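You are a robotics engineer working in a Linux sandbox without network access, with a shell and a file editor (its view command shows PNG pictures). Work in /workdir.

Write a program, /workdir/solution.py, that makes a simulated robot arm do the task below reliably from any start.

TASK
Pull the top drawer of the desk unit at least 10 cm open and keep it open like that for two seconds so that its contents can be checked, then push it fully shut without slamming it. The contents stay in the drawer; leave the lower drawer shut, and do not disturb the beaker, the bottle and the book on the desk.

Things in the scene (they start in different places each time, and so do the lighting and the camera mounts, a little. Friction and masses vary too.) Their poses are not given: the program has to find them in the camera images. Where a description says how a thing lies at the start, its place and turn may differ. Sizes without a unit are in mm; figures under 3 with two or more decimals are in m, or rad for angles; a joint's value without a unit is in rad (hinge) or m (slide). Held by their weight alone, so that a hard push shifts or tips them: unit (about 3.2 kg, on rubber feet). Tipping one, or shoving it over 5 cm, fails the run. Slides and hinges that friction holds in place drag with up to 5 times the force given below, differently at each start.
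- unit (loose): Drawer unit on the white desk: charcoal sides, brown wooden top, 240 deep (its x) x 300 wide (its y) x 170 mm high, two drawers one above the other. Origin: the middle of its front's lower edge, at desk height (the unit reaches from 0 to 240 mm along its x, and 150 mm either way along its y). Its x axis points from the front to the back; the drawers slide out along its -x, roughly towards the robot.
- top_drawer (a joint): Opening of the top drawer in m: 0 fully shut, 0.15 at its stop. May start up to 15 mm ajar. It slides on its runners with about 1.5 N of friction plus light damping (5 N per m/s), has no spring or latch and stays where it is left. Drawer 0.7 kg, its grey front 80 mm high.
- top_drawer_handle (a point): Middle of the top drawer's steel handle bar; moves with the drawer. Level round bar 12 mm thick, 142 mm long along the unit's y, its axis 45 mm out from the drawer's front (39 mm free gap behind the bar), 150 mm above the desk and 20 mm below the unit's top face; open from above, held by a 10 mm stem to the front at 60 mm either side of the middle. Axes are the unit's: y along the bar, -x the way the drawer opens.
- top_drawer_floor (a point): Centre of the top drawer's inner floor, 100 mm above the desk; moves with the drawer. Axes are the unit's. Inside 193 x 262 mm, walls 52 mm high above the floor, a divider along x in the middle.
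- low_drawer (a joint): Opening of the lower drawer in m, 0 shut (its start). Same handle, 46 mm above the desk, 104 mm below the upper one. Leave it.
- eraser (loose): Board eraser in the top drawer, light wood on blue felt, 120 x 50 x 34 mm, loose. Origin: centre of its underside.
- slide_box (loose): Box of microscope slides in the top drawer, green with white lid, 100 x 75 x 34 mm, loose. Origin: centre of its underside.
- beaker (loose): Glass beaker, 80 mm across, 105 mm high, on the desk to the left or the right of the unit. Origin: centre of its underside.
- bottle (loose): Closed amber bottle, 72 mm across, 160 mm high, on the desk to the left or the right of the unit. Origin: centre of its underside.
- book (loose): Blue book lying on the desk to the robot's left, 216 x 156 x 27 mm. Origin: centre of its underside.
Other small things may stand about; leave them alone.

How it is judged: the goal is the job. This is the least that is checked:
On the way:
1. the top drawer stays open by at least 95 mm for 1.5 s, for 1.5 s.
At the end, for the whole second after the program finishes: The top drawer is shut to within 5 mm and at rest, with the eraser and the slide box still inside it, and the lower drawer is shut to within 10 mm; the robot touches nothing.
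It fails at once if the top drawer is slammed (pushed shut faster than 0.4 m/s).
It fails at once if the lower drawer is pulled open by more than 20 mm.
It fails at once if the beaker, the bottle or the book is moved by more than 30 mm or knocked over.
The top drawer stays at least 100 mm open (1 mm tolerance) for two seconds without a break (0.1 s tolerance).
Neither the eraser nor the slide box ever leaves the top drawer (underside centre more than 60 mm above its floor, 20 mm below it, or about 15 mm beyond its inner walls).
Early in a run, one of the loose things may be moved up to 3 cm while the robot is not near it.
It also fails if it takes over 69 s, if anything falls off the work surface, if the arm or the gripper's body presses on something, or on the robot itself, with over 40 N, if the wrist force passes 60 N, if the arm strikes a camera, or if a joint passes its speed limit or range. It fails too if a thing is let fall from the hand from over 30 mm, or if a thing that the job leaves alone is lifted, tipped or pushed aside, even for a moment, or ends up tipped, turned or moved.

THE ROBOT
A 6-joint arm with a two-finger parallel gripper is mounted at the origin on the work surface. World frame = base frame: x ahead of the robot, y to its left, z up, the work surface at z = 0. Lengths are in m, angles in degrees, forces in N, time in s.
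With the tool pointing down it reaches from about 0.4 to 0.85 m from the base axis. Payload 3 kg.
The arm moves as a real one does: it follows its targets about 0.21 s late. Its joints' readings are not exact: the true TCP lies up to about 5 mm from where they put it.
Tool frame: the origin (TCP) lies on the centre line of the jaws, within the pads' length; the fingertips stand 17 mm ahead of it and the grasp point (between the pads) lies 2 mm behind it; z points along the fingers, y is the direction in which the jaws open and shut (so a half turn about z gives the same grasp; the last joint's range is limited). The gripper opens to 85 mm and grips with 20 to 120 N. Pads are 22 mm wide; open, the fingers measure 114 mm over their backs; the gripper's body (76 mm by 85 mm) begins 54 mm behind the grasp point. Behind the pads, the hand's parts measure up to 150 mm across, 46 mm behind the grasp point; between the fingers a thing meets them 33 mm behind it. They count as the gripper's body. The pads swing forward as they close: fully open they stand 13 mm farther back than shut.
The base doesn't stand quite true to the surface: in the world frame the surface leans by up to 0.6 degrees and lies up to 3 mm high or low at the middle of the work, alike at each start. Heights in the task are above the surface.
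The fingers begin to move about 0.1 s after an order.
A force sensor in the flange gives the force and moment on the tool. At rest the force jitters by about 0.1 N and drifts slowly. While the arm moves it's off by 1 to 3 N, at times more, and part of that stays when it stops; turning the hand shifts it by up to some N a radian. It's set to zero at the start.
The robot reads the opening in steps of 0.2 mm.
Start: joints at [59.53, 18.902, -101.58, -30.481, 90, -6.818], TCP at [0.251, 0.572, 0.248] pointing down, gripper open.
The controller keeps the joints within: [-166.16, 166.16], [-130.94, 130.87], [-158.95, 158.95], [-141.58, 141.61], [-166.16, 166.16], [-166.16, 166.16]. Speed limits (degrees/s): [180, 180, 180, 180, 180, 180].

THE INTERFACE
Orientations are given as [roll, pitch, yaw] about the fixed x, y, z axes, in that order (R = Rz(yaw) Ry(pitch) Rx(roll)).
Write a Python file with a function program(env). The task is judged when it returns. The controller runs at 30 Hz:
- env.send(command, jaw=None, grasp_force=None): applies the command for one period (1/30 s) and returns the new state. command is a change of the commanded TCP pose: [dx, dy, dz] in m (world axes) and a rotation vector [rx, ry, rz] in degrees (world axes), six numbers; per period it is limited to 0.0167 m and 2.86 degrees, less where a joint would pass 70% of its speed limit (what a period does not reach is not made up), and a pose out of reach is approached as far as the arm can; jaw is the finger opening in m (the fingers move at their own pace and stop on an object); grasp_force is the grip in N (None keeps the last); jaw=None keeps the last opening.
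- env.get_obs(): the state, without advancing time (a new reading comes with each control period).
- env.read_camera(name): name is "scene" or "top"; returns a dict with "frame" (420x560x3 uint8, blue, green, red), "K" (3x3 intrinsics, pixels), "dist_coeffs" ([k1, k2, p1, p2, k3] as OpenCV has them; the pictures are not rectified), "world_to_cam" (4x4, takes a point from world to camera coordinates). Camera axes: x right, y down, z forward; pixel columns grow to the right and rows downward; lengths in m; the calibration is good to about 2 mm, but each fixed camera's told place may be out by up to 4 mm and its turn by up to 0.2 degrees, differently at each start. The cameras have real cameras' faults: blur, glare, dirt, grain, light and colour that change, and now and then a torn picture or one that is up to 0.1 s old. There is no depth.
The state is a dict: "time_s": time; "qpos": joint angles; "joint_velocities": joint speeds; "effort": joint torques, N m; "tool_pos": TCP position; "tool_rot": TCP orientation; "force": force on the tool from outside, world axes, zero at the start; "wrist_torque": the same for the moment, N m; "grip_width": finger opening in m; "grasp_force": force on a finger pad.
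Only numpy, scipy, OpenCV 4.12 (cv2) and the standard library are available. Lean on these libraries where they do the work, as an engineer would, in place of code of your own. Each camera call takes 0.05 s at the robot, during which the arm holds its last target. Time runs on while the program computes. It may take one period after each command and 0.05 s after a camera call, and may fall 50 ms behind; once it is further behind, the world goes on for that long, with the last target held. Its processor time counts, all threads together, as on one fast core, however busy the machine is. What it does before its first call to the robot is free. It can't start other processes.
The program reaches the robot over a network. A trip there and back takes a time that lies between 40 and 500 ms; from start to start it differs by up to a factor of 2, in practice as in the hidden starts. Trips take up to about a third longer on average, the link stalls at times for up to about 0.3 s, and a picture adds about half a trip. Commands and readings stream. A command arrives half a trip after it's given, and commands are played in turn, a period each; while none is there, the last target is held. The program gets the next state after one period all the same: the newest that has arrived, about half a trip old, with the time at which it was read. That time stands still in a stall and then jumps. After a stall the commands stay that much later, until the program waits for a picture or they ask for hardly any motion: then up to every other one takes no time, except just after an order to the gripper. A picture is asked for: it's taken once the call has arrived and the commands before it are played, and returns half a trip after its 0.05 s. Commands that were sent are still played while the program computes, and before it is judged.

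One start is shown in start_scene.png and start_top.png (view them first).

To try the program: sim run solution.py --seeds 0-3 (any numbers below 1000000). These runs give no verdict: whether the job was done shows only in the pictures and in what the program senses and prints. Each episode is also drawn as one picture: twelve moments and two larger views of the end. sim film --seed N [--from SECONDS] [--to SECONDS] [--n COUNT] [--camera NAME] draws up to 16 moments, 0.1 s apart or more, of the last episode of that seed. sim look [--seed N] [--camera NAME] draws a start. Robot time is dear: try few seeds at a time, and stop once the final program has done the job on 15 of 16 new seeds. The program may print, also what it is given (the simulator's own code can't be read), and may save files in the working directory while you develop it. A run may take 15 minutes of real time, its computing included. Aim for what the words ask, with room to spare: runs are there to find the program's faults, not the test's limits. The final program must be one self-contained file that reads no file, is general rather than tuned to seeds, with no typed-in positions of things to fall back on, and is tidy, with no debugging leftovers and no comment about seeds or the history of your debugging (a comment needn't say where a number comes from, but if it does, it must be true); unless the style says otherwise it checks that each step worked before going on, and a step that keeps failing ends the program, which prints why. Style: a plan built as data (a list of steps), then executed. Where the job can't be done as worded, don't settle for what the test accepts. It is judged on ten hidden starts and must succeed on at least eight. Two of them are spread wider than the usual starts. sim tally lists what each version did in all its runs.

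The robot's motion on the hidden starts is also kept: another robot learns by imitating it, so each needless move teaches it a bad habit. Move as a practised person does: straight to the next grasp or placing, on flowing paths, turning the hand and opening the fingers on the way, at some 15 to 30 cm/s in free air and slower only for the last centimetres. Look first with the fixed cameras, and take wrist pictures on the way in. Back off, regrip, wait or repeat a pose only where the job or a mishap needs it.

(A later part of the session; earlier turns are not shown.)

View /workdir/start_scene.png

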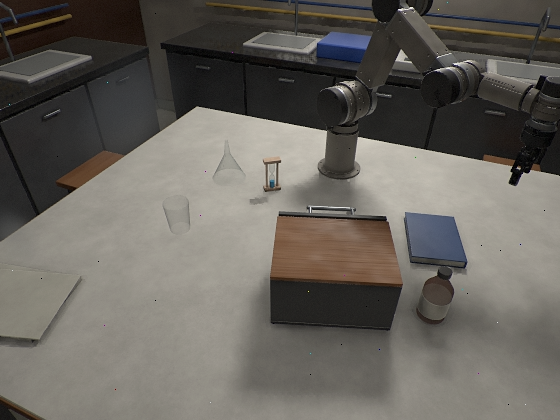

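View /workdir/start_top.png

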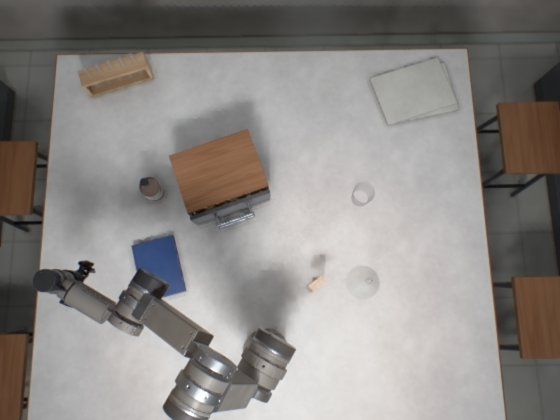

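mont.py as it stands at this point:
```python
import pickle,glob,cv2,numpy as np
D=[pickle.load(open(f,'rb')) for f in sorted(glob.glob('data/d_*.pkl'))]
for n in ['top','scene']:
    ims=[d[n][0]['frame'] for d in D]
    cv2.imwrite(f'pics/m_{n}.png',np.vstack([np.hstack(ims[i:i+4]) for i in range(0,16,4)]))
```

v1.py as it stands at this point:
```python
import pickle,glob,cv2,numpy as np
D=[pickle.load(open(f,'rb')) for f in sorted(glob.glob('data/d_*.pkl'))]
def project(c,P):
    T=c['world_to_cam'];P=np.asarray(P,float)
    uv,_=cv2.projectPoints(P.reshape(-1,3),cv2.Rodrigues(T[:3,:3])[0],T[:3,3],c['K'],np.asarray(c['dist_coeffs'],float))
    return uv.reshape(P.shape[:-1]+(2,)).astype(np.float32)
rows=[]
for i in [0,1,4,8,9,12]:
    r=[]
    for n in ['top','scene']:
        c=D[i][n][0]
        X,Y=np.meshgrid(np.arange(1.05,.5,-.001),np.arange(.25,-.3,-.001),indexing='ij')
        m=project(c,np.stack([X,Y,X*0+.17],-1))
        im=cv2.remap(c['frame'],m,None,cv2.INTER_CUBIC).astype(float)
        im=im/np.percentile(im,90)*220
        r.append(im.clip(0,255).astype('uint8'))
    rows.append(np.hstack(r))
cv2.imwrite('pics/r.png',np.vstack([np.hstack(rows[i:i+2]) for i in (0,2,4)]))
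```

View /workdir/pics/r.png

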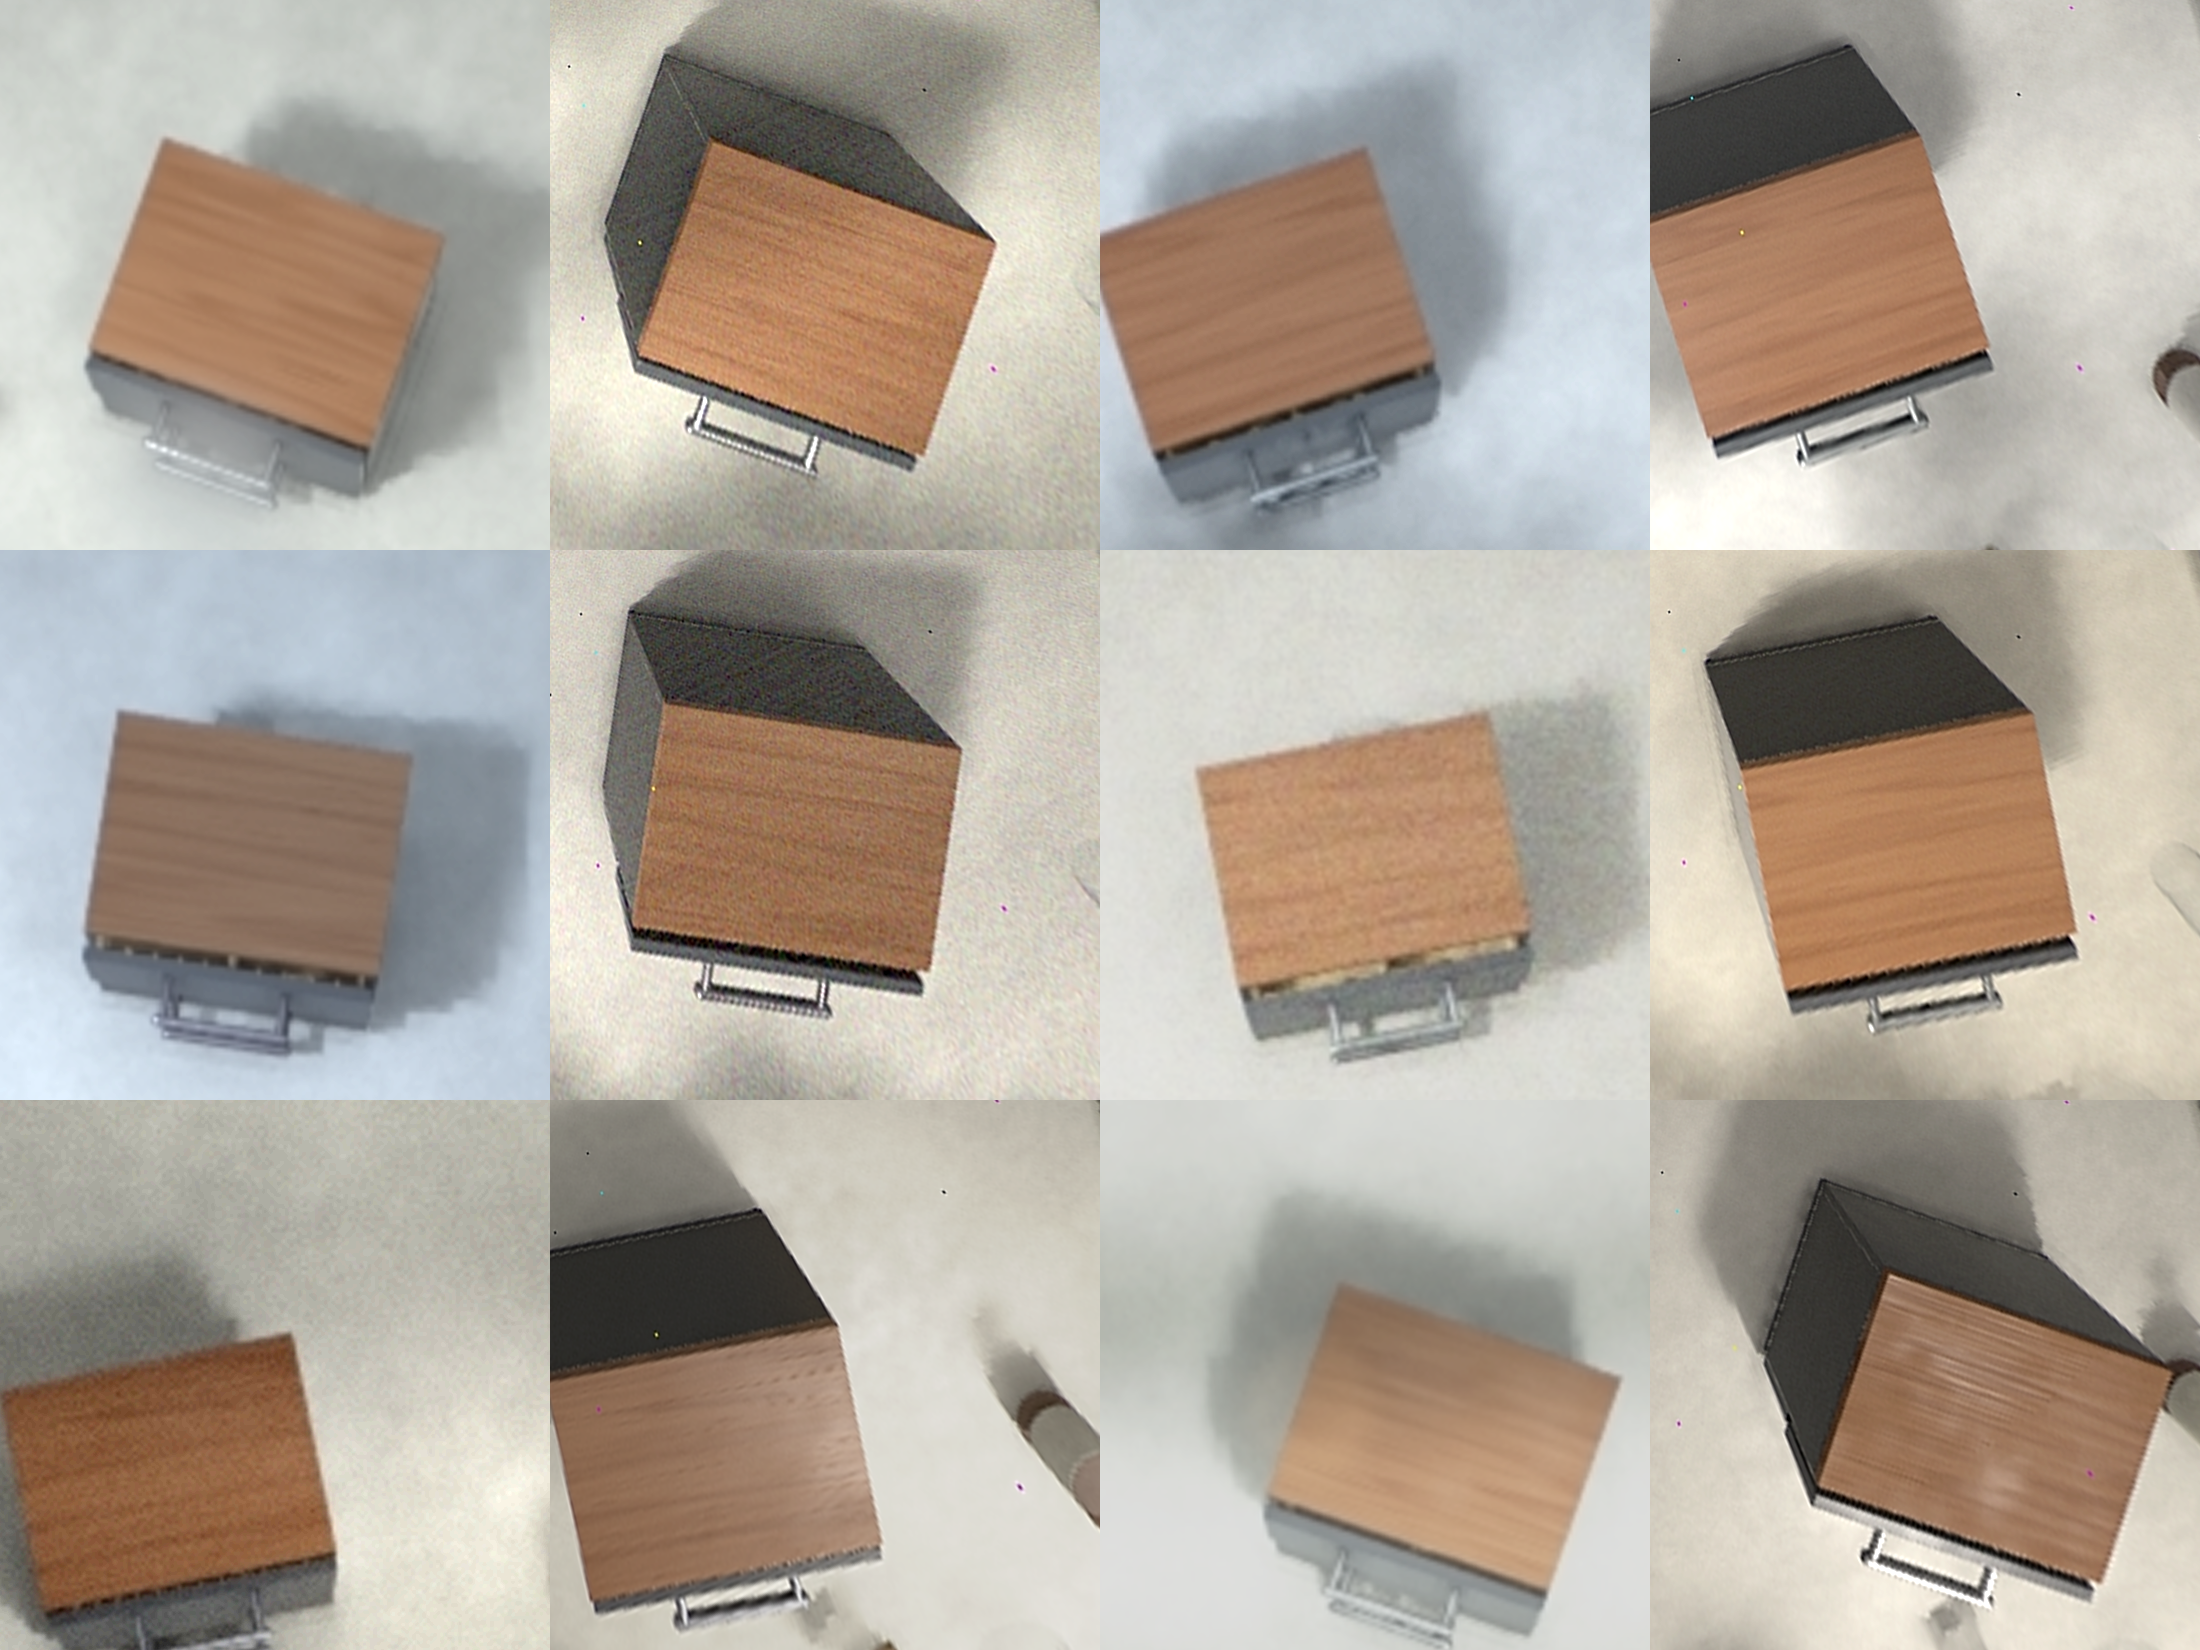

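```bash
cd /workdir; cat > v2.py <<'E'
import pickle,glob,cv2,numpy as np,time
from scipy.optimize import least_squares
from scipy.ndimage import gaussian_filter1d
D=[pickle.load(open(f,'rb')) for f in sorted(glob.glob('data/d_*.pkl'))]
def rectify(c,img,pose,z,xr,yr,step):
    x,y,a=pose;ca,sa=np.cos(a),np.sin(a)
    ex=np.array([ca,sa,0]);ey=np.array([-sa,ca,0])
    o=np.array([x,y,z])+xr[0]*ex+yr[0]*ey
    T=c['world_to_cam']
    H=np.column_stack([T[:3,:3]@ey*step,T[:3,:3]@ex*step,T[:3,:3]@o+T[:3,3]])
    size=(round((yr[1]-yr[0])/step)+1,round((xr[1]-xr[0])/step)+1)
    m=cv2.initUndistortRectifyMap(c['K'],np.asarray(c['dist_coeffs'],float),np.linalg.inv(H),np.eye(3),size,cv2.CV_32FC1)
    return cv2.remap(img,*m,cv2.INTER_LINEAR)
def balance(c):
    img=c['frame'].astype(np.float32)
    desk=rectify(c,img,(0,0,0),0,(.3,1.),(-.5,.5),.02).reshape(-1,3)
    return img/np.median(desk,0)
def coarse(c,img):
    s=.004
    r=cv2.GaussianBlur(rectify(c,img,(0,0,0),.17,(.2,1.25),(-.65,.65),s),(0,0),1)
    w=(r[...,2]-r[...,0])/(r.sum(2)+.05)
    m=cv2.morphologyEx((w>.11).astype('uint8'),cv2.MORPH_OPEN,np.ones((7,7)))
    best=None
    for k in cv2.findContours(m,cv2.RETR_EXTERNAL,cv2.CHAIN_APPROX_SIMPLE)[0]:
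        (u,v),(a,b),ang=cv2.minAreaRect(k)
        if a<b:a,b,ang=b,a,ang+90
        e=abs(a*s-.3)+abs(b*s-.222)
        if best is None or e<best[0]:best=(e,(.2+v*s,-.65+u*s,np.radians((-ang+90)%180-90)),a*s,b*s)
    return best
def edges(c,img,pose):
    r=rectify(c,img,pose,.17,(-.14,.14),(-.18,.18),.001)
    f=r[...,2]-r[...,0]
    out=[]
    for ax,half,oh in((0,111,150),(1,150,111)):
        g=f if ax==0 else f.T
        c0,c1=g.shape[0]//2,g.shape[1]//2
        for sg in(-1,1):
            for t in np.linspace(-oh+22,oh-22,8).astype(int):
                p=g[:,c1+t-12:c1+t+13].mean(1)
                d=-sg*gaussian_filter1d(p,1.5,order=1)
                lo=c0+sg*half-16
                i=lo+np.argmax(d[lo:lo+33])
                w=np.clip(d[i-5:i+6]-.4*d[i],0,None)
                out.append((ax,sg,t/1e3,(i-c0+w@np.arange(-5,6)/w.sum())/1e3))
    return np.array(out)
def fine(c,img,pose):
    for it in range(2):
        e=edges(c,img,pose);ax,sg,t,p=e.T
        def res(q): return np.where(ax==0,q[0]-q[2]*t+sg*q[3]/2,q[1]+q[2]*t+sg*q[4]/2)-p
        s=least_squares(res,[0,0,0,.222,.3],loss='soft_l1',f_scale=.0005);q=s.x
        ca,sa=np.cos(pose[2]),np.sin(pose[2])
        pose=(pose[0]+ca*q[0]-sa*q[1],pose[1]+sa*q[0]+ca*q[1],pose[2]+q[2])
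    return pose,q[3:],np.std(s.fun)
if __name__=='__main__':
  np.set_printoptions(precision=1,suppress=True,linewidth=200)
  tiles=[];dd=[]
  for i,d in enumerate(D):
    o=[];ps=[]
    for n in['top','scene']:
        t0=time.process_time()
        c=d[n][0];img=balance(c);b=coarse(c,img);p,sz,r=fine(c,img,b[1]);ps.append(np.array(p)*[1e3,1e3,57.3])
        o.append(f"{n} e{b[0]*1e3:.0f} {ps[-1]} {sz*1e3} r{r*1e3:.1f} t{time.process_time()-t0:.3f}")
    tiles.append(cv2.resize((rectify(c,img,p,.17,(-.2,-.09),(-.17,.17),.001)*170).clip(0,255).astype('uint8'),None,fx=1.6,fy=1.6,interpolation=cv2.INTER_CUBIC))
    print(i,*o,ps[1]-ps[0]);dd.append(ps[1]-ps[0])
  print(np.mean(dd,0),np.std(dd,0))
  cv2.imwrite('pics/r.png',np.vstack([np.hstack(tiles[i:i+4]) for i in range(0,16,4)]))
E
python3 v2.py
```

View /workdir/pics/r.png

```text
0 top e8 [756.8 -16.2 -19.3] [226.  297.6] r0.5 t0.045 scene e13 [752.8 -15.8 -19.4] [230.6 305.5] r0.4 t0.035 [-4.   0.4 -0.1]
1 top e13 [749.2  89.7  18. ] [224.5 295.1] r0.8 t0.037 scene e19 [763.6  86.4  18. ] [225.6 295.8] r1.5 t0.034 [14.4 -3.2  0. ]
2 top e12 [665.9  -1.1 -16.4] [235.7 298.3] r2.1 t0.033 scene e24 [674.8   4.7 -16.2] [228.2 302.1] r2.3 t0.037 [8.9 5.8 0.2]
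3 top e12 [715.5  68.2 -17. ] [228.7 298.1] r0.5 t0.037 scene e270 [ 610.1 -641.2  -87.5] [228.6 300.2] r10.4 t0.039 [-105.4 -709.4  -70.5]
4 top e16 [754.7   0.8  -8.4] [224.4 293.6] r1.5 t0.035 scene e16 [763.8   4.1  -8.5] [227.3 301.8] r0.5 t0.039 [ 9.1  3.3 -0.1]
5 top e10 [632.  -36.1   3.4] [227.1 298.4] r0.6 t0.035 scene e16 [642.1 -29.9   3.2] [234.3 299.9] r0.3 t0.040 [10.1  6.3 -0.2]
6 top e14 [712.5 -78.7  -4.9] [227.3 297.8] r0.5 t0.036 scene e12 [722.1 -74.5  -5. ] [227.8 302.1] r0.7 t0.040 [ 9.5  4.2 -0.1]
7 top e32 [757.  34. -11.] [229.  297.8] r0.3 t0.035 scene e10 [765.2  37.5 -11.2] [230.7 300.7] r0.3 t0.037 [ 8.2  3.5 -0.3]
8 top e14 [744.1 -14.4  11.1] [235.5 298.3] r1.7 t0.038 scene e22 [751.1  -7.7  11.2] [229.8 297.8] r0.6 t0.039 [7.  6.7 0.1]
9 top e8 [676.8  82.5  11.4] [226.4 299.3] r0.6 t0.035 scene e96 [677.8 123.7 -79. ] [218.4 291.4] r8.7 t0.039 [  1.   41.2 -90.3]
10 top e9 [ 695.5 -178.6  -14.1] [226.4 298.2] r0.3 t0.035 scene e14 [ 703.8 -170.3  -14.2] [227.  305.7] r0.3 t0.041 [ 8.4  8.3 -0.1]
11 top e19 [729.8 -14.2  -9.5] [237.2 298.2] r3.7 t0.038 scene e17 [737.4 -12.3  -9.8] [226.8 302.4] r0.7 t0.038 [ 7.6  1.9 -0.2]
12 top e23 [712.8 -93.3 -18.9] [226.4 297.5] r0.4 t0.035 scene e14 [724.3 -92.5 -19. ] [228.4 305.4] r0.4 t0.040 [11.4  0.7 -0.1]
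13 top e14 [662.5  22.4 -13. ] [233.8 298.1] r2.2 t0.037 scene e11 [677.8  22.6 -13.2] [227.8 299.7] r0.5 t0.040 [15.3  0.2 -0.2]
14 top e22 [689.3  70.8  14.5] [220.1 297.1] r0.6 t0.036 scene e17 [702.   72.2  14.6] [232.2 296.8] r0.3 t0.044 [12.7  1.3  0. ]
15 top e12 [699.5 100.5 -18.2] [224.8 298.2] r0.7 t0.043 scene e11 [712.2  99.3 -18.5] [229.  298.3] r0.2 t0.025 [12.6 -1.1 -0.2]
[  1.7 -39.4 -10.1] [ 28.  173.3  26.8]
```

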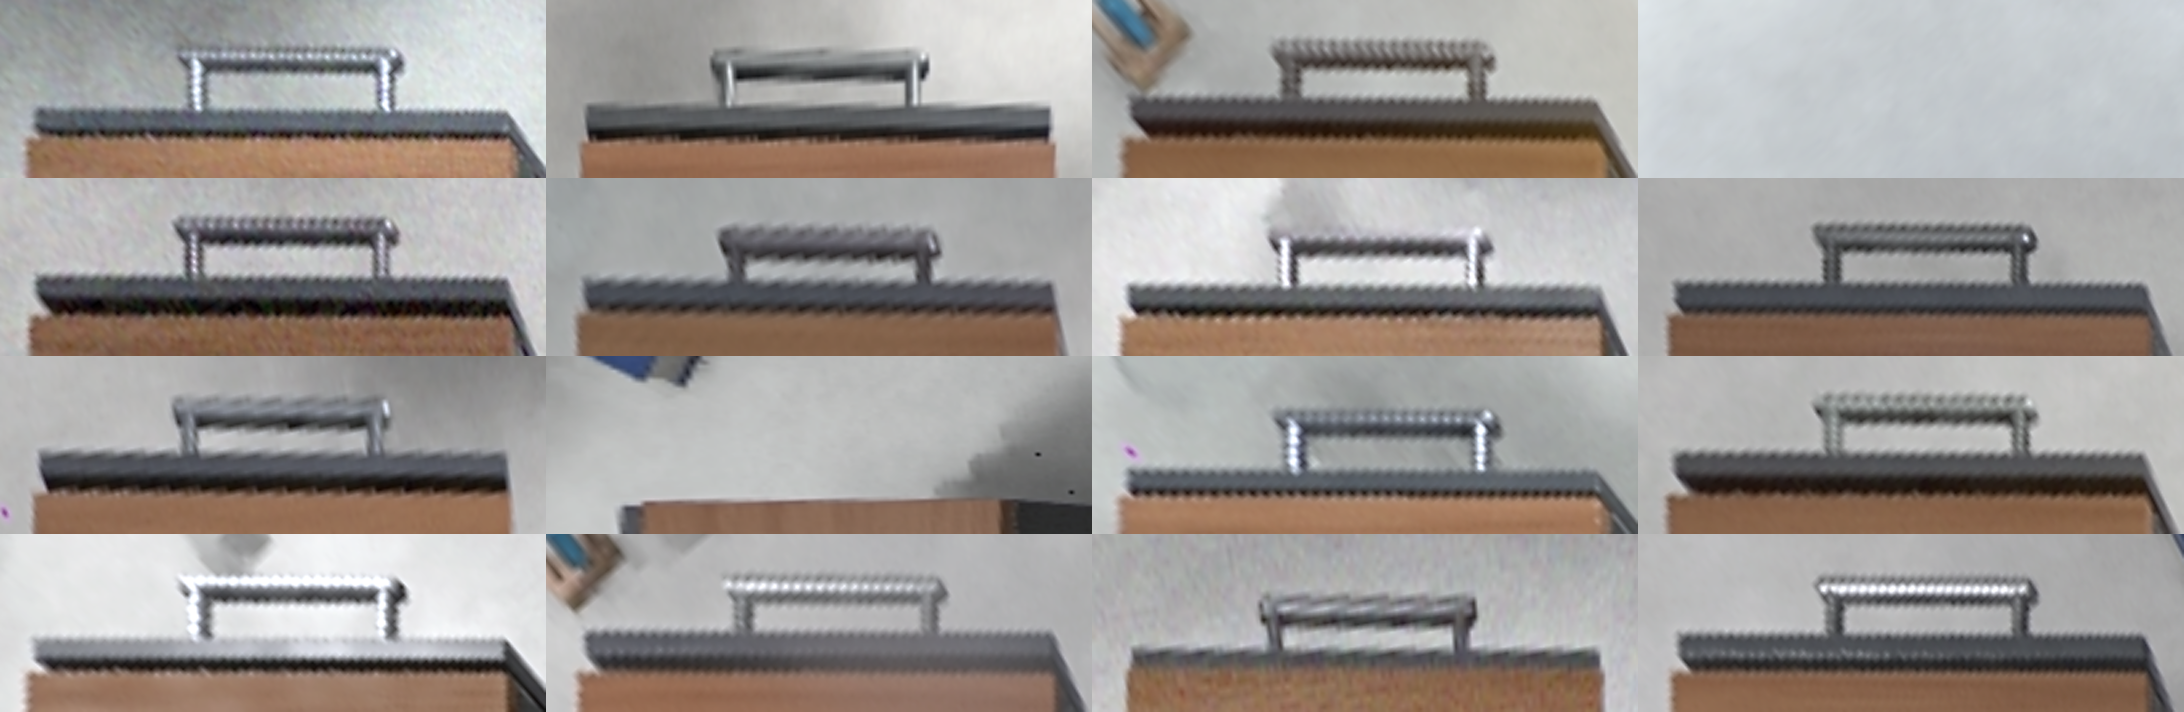

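```bash
cd /workdir; cat > v3.py <<'E'
from v2 import *
np.set_printoptions(precision=1,suppress=True,linewidth=200)
for i in (0,1):
  for n in ['top','scene']:
    for c in D[i][n]:
        img=balance(c);b=coarse(c,img);p,sz,r=fine(c,img,b[1]);print(i,n,np.array(p)*[1e3,1e3,57.3],sz*1e3)
rows=[]
for i in (0,5,14):
  r=[]
  for n in ['top','scene']:
    c=D[i][n][0];img=balance(c);b=coarse(c,img);p,sz,_=fine(c,img,b[1])
    T=c['world_to_cam'];u=c['K']@(T@[p[0],p[1],.11,1])[:3];u=(u[:2]/u[2]).astype(int)
    h=65 if n=='top' else 100
    r.append(cv2.resize((img[u[1]-h:u[1]+h,u[0]-h:u[0]+h]*190).clip(0,255).astype('uint8'),(780,780),interpolation=cv2.INTER_NEAREST))
  rows.append(np.vstack(r))
cv2.imwrite('pics/r.png',np.hstack(rows))
E
python3 v3.py
```

View /workdir/pics/r.png

```text
0 top [756.8 -16.2 -19.3] [226.  297.6]
0 top [756.8 -16.1 -19.3] [225.9 297.4]
0 scene [752.8 -15.8 -19.4] [230.6 305.5]
0 scene [753.  -15.8 -19.5] [230.  305.4]
1 top [749.2  89.7  18. ] [224.5 295.1]
1 top [749.1  89.8  18. ] [224.2 294.5]
1 scene [763.6  86.4  18. ] [225.6 295.8]
1 scene [763.5  86.4  18. ] [225.6 295.8]
```

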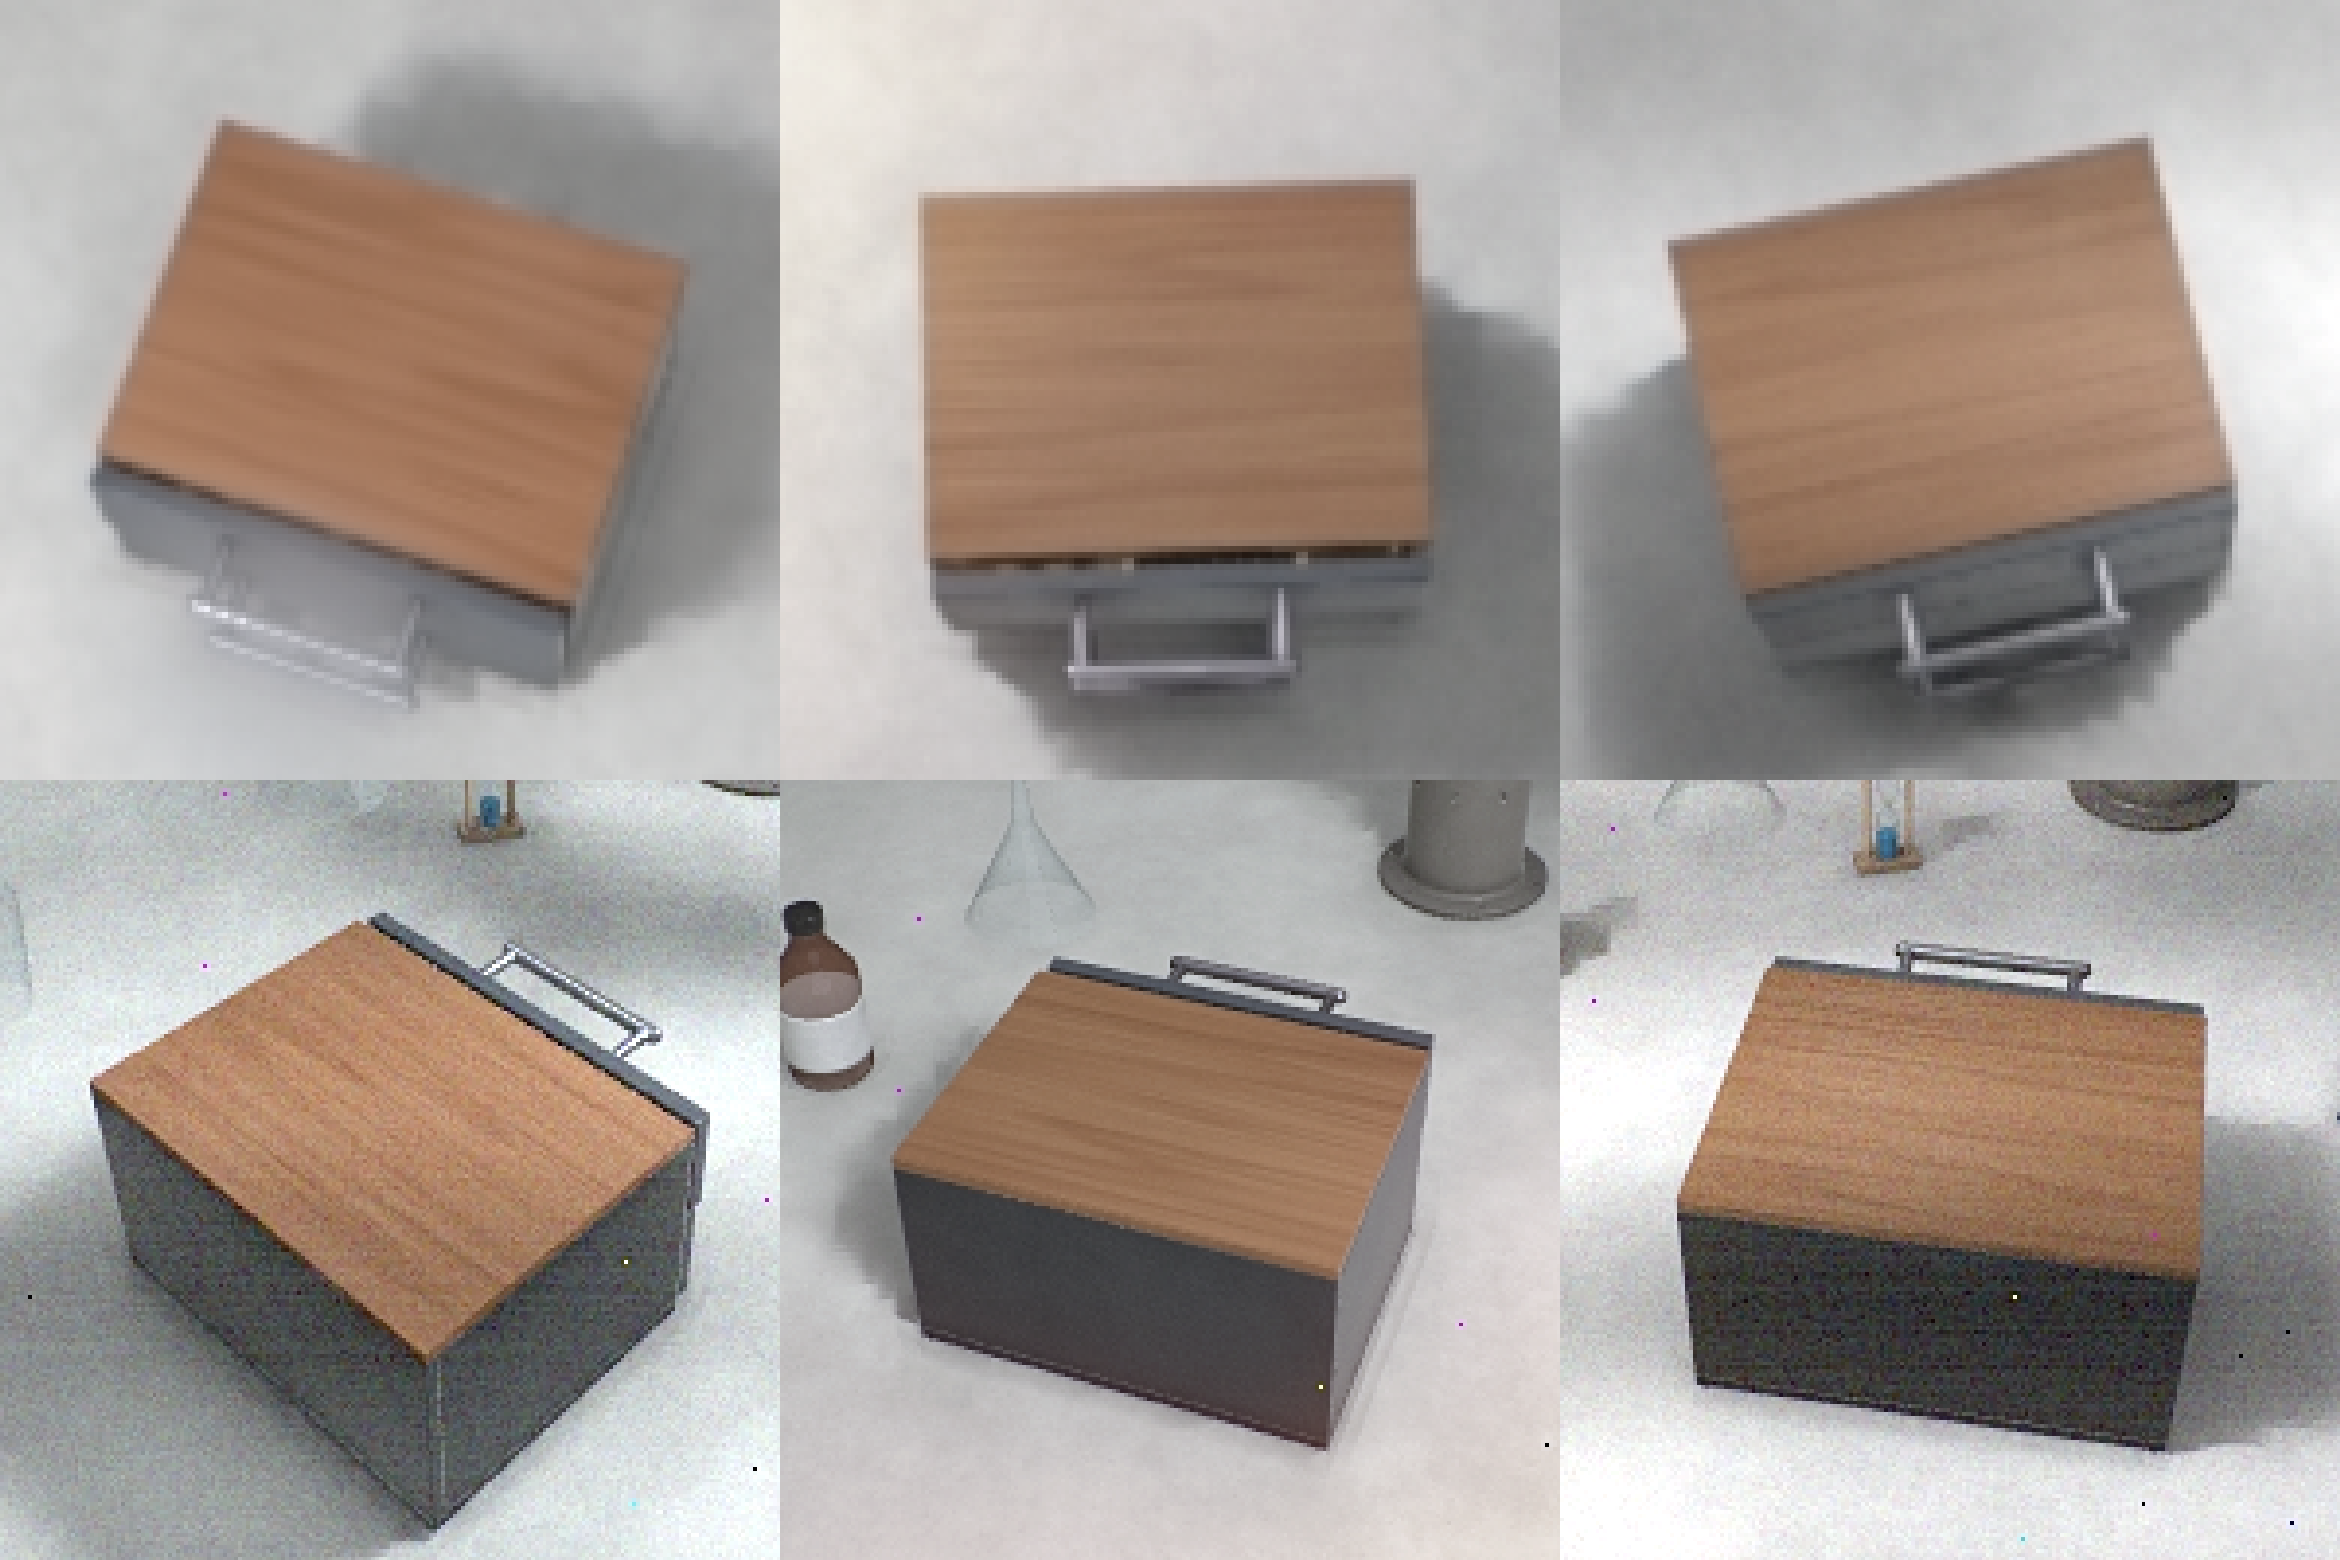

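```bash
cd /workdir; cat > vision.py <<'E'
import cv2
import numpy as np
from scipy.ndimage import gaussian_filter1d
from scipy.optimize import least_squares
from scipy.spatial.transform import Rotation

MM = 0.001

# The unit in its own frame: x from the shut drawers' front to the back.
UNIT_DEPTH, UNIT_WIDTH, UNIT_HEIGHT = 0.240, 0.300, 0.170
FRONT_THICKNESS = 0.016                    # the wooden top begins behind the drawer fronts
FRONT_HEIGHT = 0.166                       # upper edge of the top drawer's front
HANDLE_OUT, HANDLE_HEIGHT = 0.045, 0.150
WOOD_DEPTH = UNIT_DEPTH - FRONT_THICKNESS


class StepFailed(Exception):
    """A step did not do what it should."""


def axes(yaw):
    """The x and y axes, in the world, of a level frame turned by yaw."""
    c, s = np.cos(yaw), np.sin(yaw)
    return np.array([c, s, 0.0]), np.array([-s, c, 0.0])


def shifted(pose, dx, dy=0.0, dyaw=0.0):
    """A pose (x, y, yaw) moved along its own axes."""
    ex, ey = axes(pose[2])
    return pose + dx * ex + dy * ey + [0.0, 0.0, dyaw]


class Picture:
    """A camera picture, scaled so that the desk is white, that can be mapped onto level planes."""

    def __init__(self, shot):
        self.K = np.asarray(shot["K"], float)
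        self.dist = np.asarray(shot["dist_coeffs"], float)
        self.to_cam = np.asarray(shot["world_to_cam"], float)
        self.eye = np.linalg.inv(self.to_cam)[:3, 3]
        self.image = shot["frame"].astype(np.float32)
        desk = self.plane(np.zeros(3), 0.0, (0.3, 1.0), (-0.5, 0.5), 0.02)
        self.image /= np.maximum(np.median(desk, axis=(0, 1)), 1.0)

    def plane(self, pose, z, xs, ys, step=MM):
        """The plane at height z; rows run along the pose's x, columns along its y."""
        ex, ey = axes(pose[2])
        corner = np.array([pose[0], pose[1], z]) + xs[0] * ex + ys[0] * ey
        to_ray = self.to_cam[:3] @ np.column_stack([[*ey * step, 0], [*ex * step, 0], [*corner, 1]])
        size = [round((hi - lo) / step) + 1 for lo, hi in (ys, xs)]
        maps = cv2.initUndistortRectifyMap(self.K, self.dist, np.linalg.inv(to_ray), np.eye(3),
                                           size, cv2.CV_32FC1)
        return cv2.remap(self.image, *maps, cv2.INTER_LINEAR)


def search_unit(pictures):
    """Rough pose of the unit: where a rectangle of its top's size is browner than its surround."""
    step, reach = 0.008, 0.6
    inner = np.round(np.array([UNIT_WIDTH, WOOD_DEPTH]) / step).astype(int)
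    outer = inner + 8
    best = (-np.inf, None)
    for yaw in np.radians(np.arange(-60, 61, 4)):
        frame = np.array([0.7, 0.0, yaw])
        view = [p.plane(frame, UNIT_HEIGHT, (-reach, reach), (-reach, reach), step) for p in pictures]
        brown = sum(np.clip((v[..., 2] - v[..., 0]) / (v[..., 2] + v[..., 0] + 0.05), 0, 0.2) for v in view)
        inside, whole = (cv2.boxFilter(brown, -1, size, normalize=False) for size in (inner, outer))
        score = inside / inner.prod() - (whole - inside) / (outer.prod() - inner.prod())
        _, top, _, (col, row) = cv2.minMaxLoc(score)
        if top > best[0]:
            best = (top, shifted(frame, row * step - reach - WOOD_DEPTH / 2 - FRONT_THICKNESS, col * step - reach))
    return best[1]


def steepest_fall(profile, around, within):
    """Where, to a fraction of a sample, the profile falls most steeply near an index."""
    fall = -gaussian_filter1d(profile, 1.5, order=1)
    peak = around - within + np.argmax(fall[around - within:around + within + 1])
    near = np.arange(peak - 4, peak + 5)
    weight = np.clip(fall[near] - 0.4 * fall[peak], 1e-9, None)
    return np.average(near, weights=weight)


def fit_unit(picture, pose):
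    """Refine the unit's pose on the four edges of its wooden top; None if they are not clear."""
    to_middle = FRONT_THICKNESS + WOOD_DEPTH / 2
    middle = shifted(pose, to_middle)
    half = np.array([WOOD_DEPTH, UNIT_WIDTH]) / 2
    for within in (22, 12):
        view = picture.plane(middle, UNIT_HEIGHT, (-0.18, 0.18), (-0.18, 0.18))
        brown = view[..., 2] - view[..., 0]
        found = []
        for edge in range(4):                                  # back, left, front, right
            outward = np.rot90(brown, -edge)
            for along in np.linspace(-0.8, 0.8, 8) * half[1 - edge % 2]:
                col = 180 + round(along / MM)
                profile = outward[:, col - 12:col + 13].mean(axis=1)
                out = steepest_fall(profile, 180 + round(half[edge % 2] / MM), within)
                found.append((edge, along, (out - 180) * MM))
        edge, along, out = np.array(found).T
        edge = edge.astype(int)
        fit = least_squares(lambda q: q[edge] - q[4] * along - out, [*half, *half, 0.0],
                            loss="soft_l1", f_scale=0.5 * MM)
        back, left, front, right, turn = fit.x
        # The slab's rim shows on the side facing the camera; only the far edge is a true outline.
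        seen_from_behind = (picture.eye - middle) @ axes(middle[2])[0] > 0
        dx = half[0] - front if seen_from_behind else back - half[0]
        middle = shifted(middle, dx, (left - right) / 2, turn)
    size_error = np.abs(np.array([back + front, left + right]) - 2 * half)
    agreeing = (np.abs(fit.fun) < 2 * MM).reshape(4, -1)
    fit_unit.info=(size_error*1e3,agreeing.sum(1))
    if size_error.max() > 0.018 or agreeing.mean() < 0.7 or agreeing[2 * seen_from_behind].mean() < 0.6:
        return None
    return shifted(middle, -to_middle)
E
cat > v4.py <<'E'
from vision import *
import pickle,glob,time
D=[pickle.load(open(f,'rb')) for f in sorted(glob.glob('data/d_*.pkl'))]
np.set_printoptions(precision=1,suppress=True,linewidth=200)
S=np.array([1e3,1e3,57.3]);dd=[];tiles=[]
for i,d in enumerate(D):
    t0=time.process_time()
    P=[Picture(d[n][0]) for n in('top','scene')]
    r=search_unit(P);t1=time.process_time();f=[];inf=[]
    for p in P: f.append(fit_unit(p,r));inf+=fit_unit.info
    t2=time.process_time()
    print(i,r*S,*[x*S if x is not None else None for x in f],*inf,'%.3f %.3f'%(t1-t0,t2-t1))
    if f[0] is None or f[1] is None: continue
    dd.append((f[1]-f[0])*S)
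    v=P[1].plane(f[1],.166,(-.09,.04),(-.15,.15)).mean(2);v2=P[1].plane(f[1],.15,(-.09,.04),(-.04,.04)).mean(2).mean(1)
    fl=np.hstack([v[:,15:55],v[:,-55:-15]]).mean(1)
    t=np.full((300,524,3),255,'uint8')
    for x in range(0,131,10):cv2.line(t,(4*x,0),(4*x,300),(200,200,200) if x!=90 else (0,150,0))
    for pr,col in((fl,(255,0,0)),(v2,(0,0,255))):cv2.polylines(t,[np.c_[np.arange(131)*4,300-pr*220].astype('int32')],False,col,2)
    cv2.putText(t,str(i),(5,290),0,1,(0,0,0));tiles.append(t)
print(np.array(dd),np.median(dd,0))
while len(tiles)<16:tiles.append(t*0)
cv2.imwrite('pics/r.png',np.vstack([np.hstack(tiles[i:i+4]) for i in range(0,16,4)]))
E
python3 v4.py
```

View /workdir/pics/r.png

```text
0 [642.6  29.4 -20. ] [636.9  25.9 -19.3] [628.7  27.9 -19.4] [2.  2.5] [8 8 8 8] [6.9 5.5] [8 8 8 8] 0.132 0.054
1 [634.  56.  16.] [628.   50.2  18. ] [641.1  46.7  18. ] [0.9 5. ] [7 8 8 8] [1.2 4.2] [5 8 8 8] 0.156 0.046
2 [553.9  41.9 -16. ] [548.6  33.2 -16.3] [550.   41.  -16.2] [11.8  1.8] [8 8 8 8] [4.2 2.1] [8 8 6 8] 0.128 0.043
3 [599.  112.2 -16. ] [595.5 104.8 -17. ] [594.1 111.6 -16.8] [5.1 2. ] [8 8 8 8] [10.4  3. ] [8 8 8 8] 0.130 0.049
4 [630.9  25.9  -8. ] None [635.6  23.   -8.4] [0.3 6.6] [4 8 6 8] [2.8 1.9] [8 8 8 8] 0.154 0.048
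5 [510.1 -37.3   4. ] [506.1 -43.5   3.4] [508.9 -37.5   3.3] [3.7 1.5] [8 8 8 8] [10.7  0.1] [8 8 8 8] 0.136 0.049
6 [591.2 -64.6  -4. ] [586.9 -68.1  -4.8] [593.  -62.8  -5.1] [3.9 2. ] [8 8 8 8] [4.4 2.1] [5 8 8 8] 0.150 0.049
7 [641.2  69.7 -12. ] [633.9  58.1 -11. ] [636.4  63.  -11.2] [5.  2.1] [8 8 8 8] [6.6 0.7] [8 8 8 8] 0.155 0.057
8 [625.1 -32.3  12. ] [624.2 -38.   11.1] [622.8 -33.3  11.3] [11.5  1.8] [8 8 7 8] [6.  2.2] [6 8 8 8] 0.152 0.048
9 [564.3  61.1  12. ] [552.5  57.4  11.4] [560.7  60.8  11.3] [2.5 0.5] [8 8 8 8] [9.3 3.3] [8 8 8 8] 0.146 0.051
10 [ 579. -146.  -12.] [ 572.9 -147.5  -14.2] [ 578.1 -138.5  -14.2] [2.8 1.4] [8 8 8 8] [3.1 5.7] [8 8 8 8] 0.122 0.047
11 [613.9  18.3 -12. ] [609.8   6.   -9.6] [609.9   9.6  -9.8] [12.1  2. ] [8 8 6 8] [2.5 2.4] [6 8 8 8] 0.130 0.050
12 [601.  -54.8 -16. ] [593.  -52.6 -18.7] [601.3 -50.2 -19. ] [2.9 2.7] [8 8 8 8] [4.3 5.6] [8 8 8 8] 0.142 0.051
13 [548.5  56.7 -12. ] [542.6  50.1 -13.1] [551.4  52.2 -13.2] [10.1  1.8] [8 8 8 8] [4.  0.3] [8 8 8 8] 0.155 0.052
14 [572.5  38.3  16. ] [563.4  38.3  14.5] [574.1  38.9  14.6] [4.1 2.7] [8 8 8 8] [8.4 3.3] [8 8 8 8] 0.146 0.049
15 [592.7 149.7 -20. ] [578.3 140.2 -18.1] [588.3 140.7 -18.5] [0.6 1.7] [8 7 7 8] [5.2 1.7] [8 8 8 8] 0.150 0.048
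[[-8.2  2.  -0.1]
 [13.1 -3.5 -0. ]
 [ 1.3  7.8  0.1]
 [-1.4  6.7  0.2]
 [ 2.9  6.  -0.1]
 [ 6.1  5.2 -0.3]
 [ 2.5  4.9 -0.2]
 [-1.4  4.7  0.2]
 [ 8.2  3.4 -0.1]
 [ 5.2  9.  -0. ]
 [ 0.1  3.6 -0.2]
 [ 8.3  2.4 -0.2]
 [ 8.8  2.1 -0.1]
 [10.7  0.6  0.1]
 [10.   0.5 -0.4]] [ 5.2  3.6 -0.1]
```

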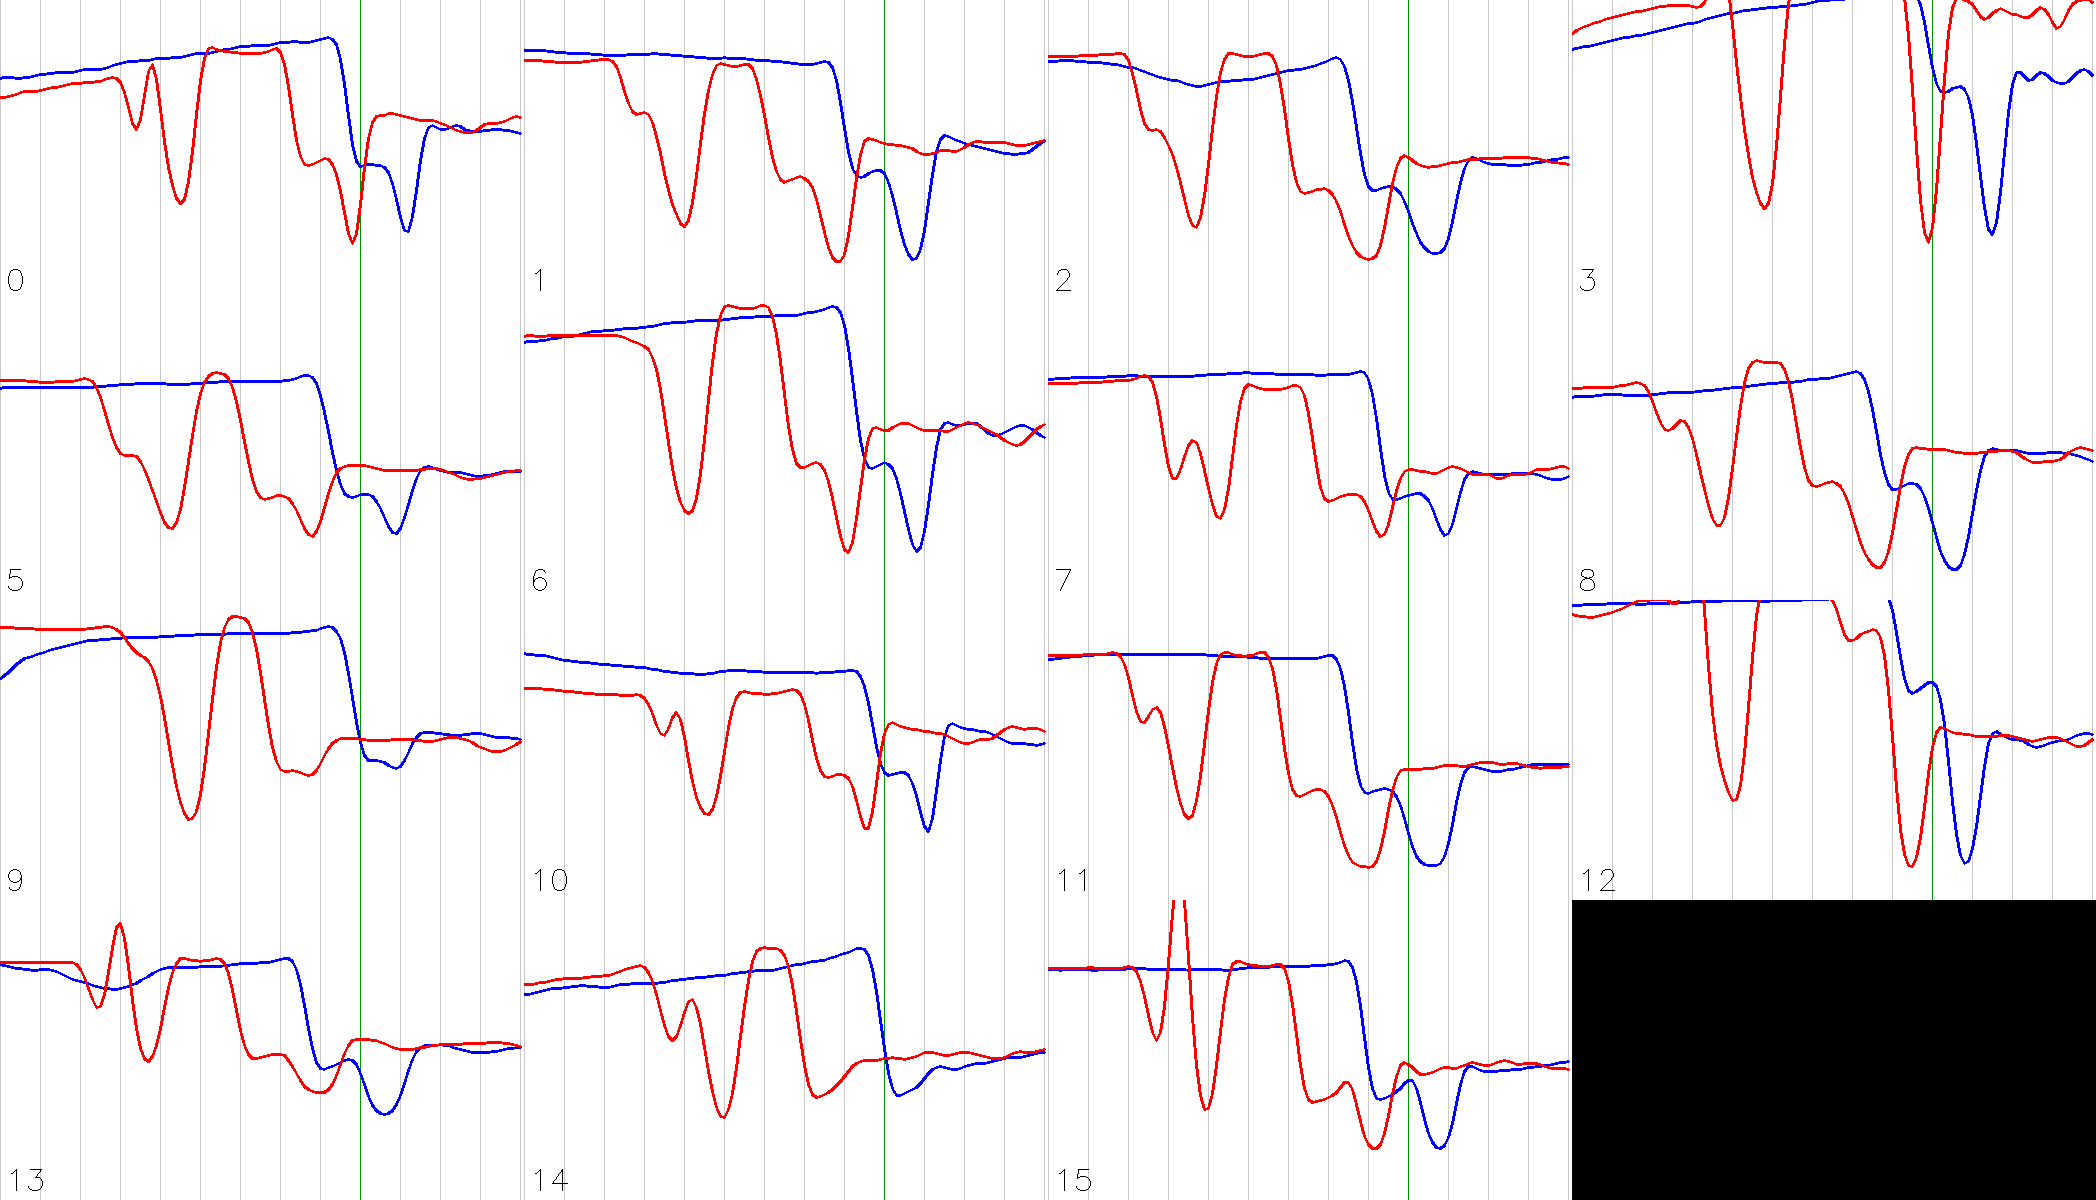

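```bash
cd /workdir; cat > exp1_body.py <<'E'

import pickle,time
def measure_opening(picture, pose, lo, hi):
    view = picture.plane(pose, FRONT_HEIGHT, (-hi - 0.012, -lo + 0.012), (-0.14, 0.14)).mean(axis=2)
    half=round((hi-lo)/2/MM)
    f=[steepest_fall(view[:,c:c+20].mean(1),12+half,half) for c in (0,20,40,220,240,260)]
    return hi+0.012-np.median(f)*MM
def program(env):
    log=[];pics=[];marks=[]
    def shot(n):
        c=env.read_camera(n);pics.append((n,env.get_obs(),c));return Picture(c)
    st=env.get_obs();cmd=st['tool_pos'].copy();R=Rotation.from_euler('xyz',st['tool_rot'],degrees=True)
    def send(p,r=None,jaw=None,f=None):
        nonlocal cmd,R,st
        rv=np.zeros(3) if r is None else (r*R.inv()).as_rotvec(degrees=True)
        st=env.send([*(p-cmd),*rv],jaw=jaw,grasp_force=f);cmd=p.copy();R=R if r is None else r
        log.append((st,cmd.copy()))
    def move(p,T,r=None,jaw=None):
        p0=cmd.copy();R0=R;n=round(T*30)
        for i in range(1,n+1):
            u=i/n;s=u*u*(3-2*u)
            send(p0+(p-p0)*s,None if r is None else Rotation.from_rotvec((r*R0.inv()).as_rotvec()*s)*R0,jaw)
    def wait(T,jaw=None,f=None):
        for i in range(round(T*30)):send(cmd,None,jaw,f)
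    def mark(n):marks.append((n,len(log)))
    P=[shot('top'),shot('scene')];r=search_unit(P);ft,fs=[fit_unit(p,r) for p in P]
    aj=measure_opening(P[1],fs,-.006,.022)
    pose=(ft+fs)/2;ex,ey=axes(pose[2])
    h=np.array([*pose[:2],.15])-ex*(.045+aj+.003)
    mark('travel');move(h+[0,0,.065],3.6,Rotation.from_euler('xyz',[np.pi,0,pose[2]+np.pi/2]),.042)
    p=shot('scene');f2=fit_unit(p,fs);print(ft,fs,f2,aj,measure_opening(p,f2,-.006,.022))
    h[:2]+=(f2-fs)[:2]
    mark('down');move(h,1.2);wait(.5);shot('scene')
    mark('grip');wait(1,0.,20);shot('scene')
    mark('pull');move(cmd-ex*(.12-aj),1.5);wait(.7)
    p=shot('scene');f3=fit_unit(p,f2);op=measure_opening(p,f3,.095,.145);print('open',op,f3-f2);shot('top')
    mark('hold');wait(1)
    mark('push');move(cmd+ex*(op-.005),1.5);wait(.6);f0=st['force']@ex
    mark('creep')
    for i in range(100):
        send(cmd+ex*.0001)
        if st['force']@ex<f0-8:break
    wait(.5);mark('release')
    wait(.7,.036);mark('up');move(cmd+[0,0,.07],.8);wait(.3)
    p=shot('scene');f4=fit_unit(p,f2);print('end',measure_opening(p,f4,-.006,.022),f4-f2)
    pickle.dump(dict(log=log,pics=pics,marks=marks,pose=pose,ft=ft,fs=fs,op=op),open('data/e_%d.pkl'%time.time_ns(),'wb'))
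E
cat vision.py exp1_body.py > exp1.py; sim run exp1.py --seeds 0-1 --film; python3 -c "import matplotlib" 
```

```text
seed 0: ran (21.0 s, 0.07 s of it while the program computed)
  peaks (forces smoothed over 0.04 s; joint_speed as a share of its limit): {'wrist_N': 32.78, 'joint_speed': 0.17}
  printed:
    [ 0.63690133  0.02587886 -0.3373363 ] [ 0.6287259   0.02792473 -0.33886159] [ 0.62935006  0.02799333 -0.34089118] 0.003566506606917534 0.004176559605635222
    open 0.1234848033380668 [-0.00197281 -0.00156571  0.00251487]
    end -2.8923168993028048e-06 [ 0.00037519 -0.0011691   0.00570032]
seed 1: ran (21.0 s, 0.08 s of it while the program computed)
  peaks (forces smoothed over 0.04 s; joint_speed as a share of its limit): {'wrist_N': 30.8, 'joint_speed': 0.26}
  printed:
    [0.62798983 0.05021508 0.31418041] [0.64107409 0.04670774 0.31361675] [0.64113616 0.04659355 0.31356836] 0.010180418007493367 0.010466713952753615
    open 0.11847747821504367 [-0.00171595 -0.00111862  0.00243566]
    end 0.002342160601033913 [ 0.00102803 -0.00151615  0.01055662]
seed 0 drawn, picture: /workdir/pics/film_18_0.png
seed 1 drawn, picture: /workdir/pics/film_18_1.png
2 run
Traceback (most recent call last):
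  File "<string>", line 1, in <module>
    import matplotlib
ModuleNotFoundError: No module named 'matplotlib'
```

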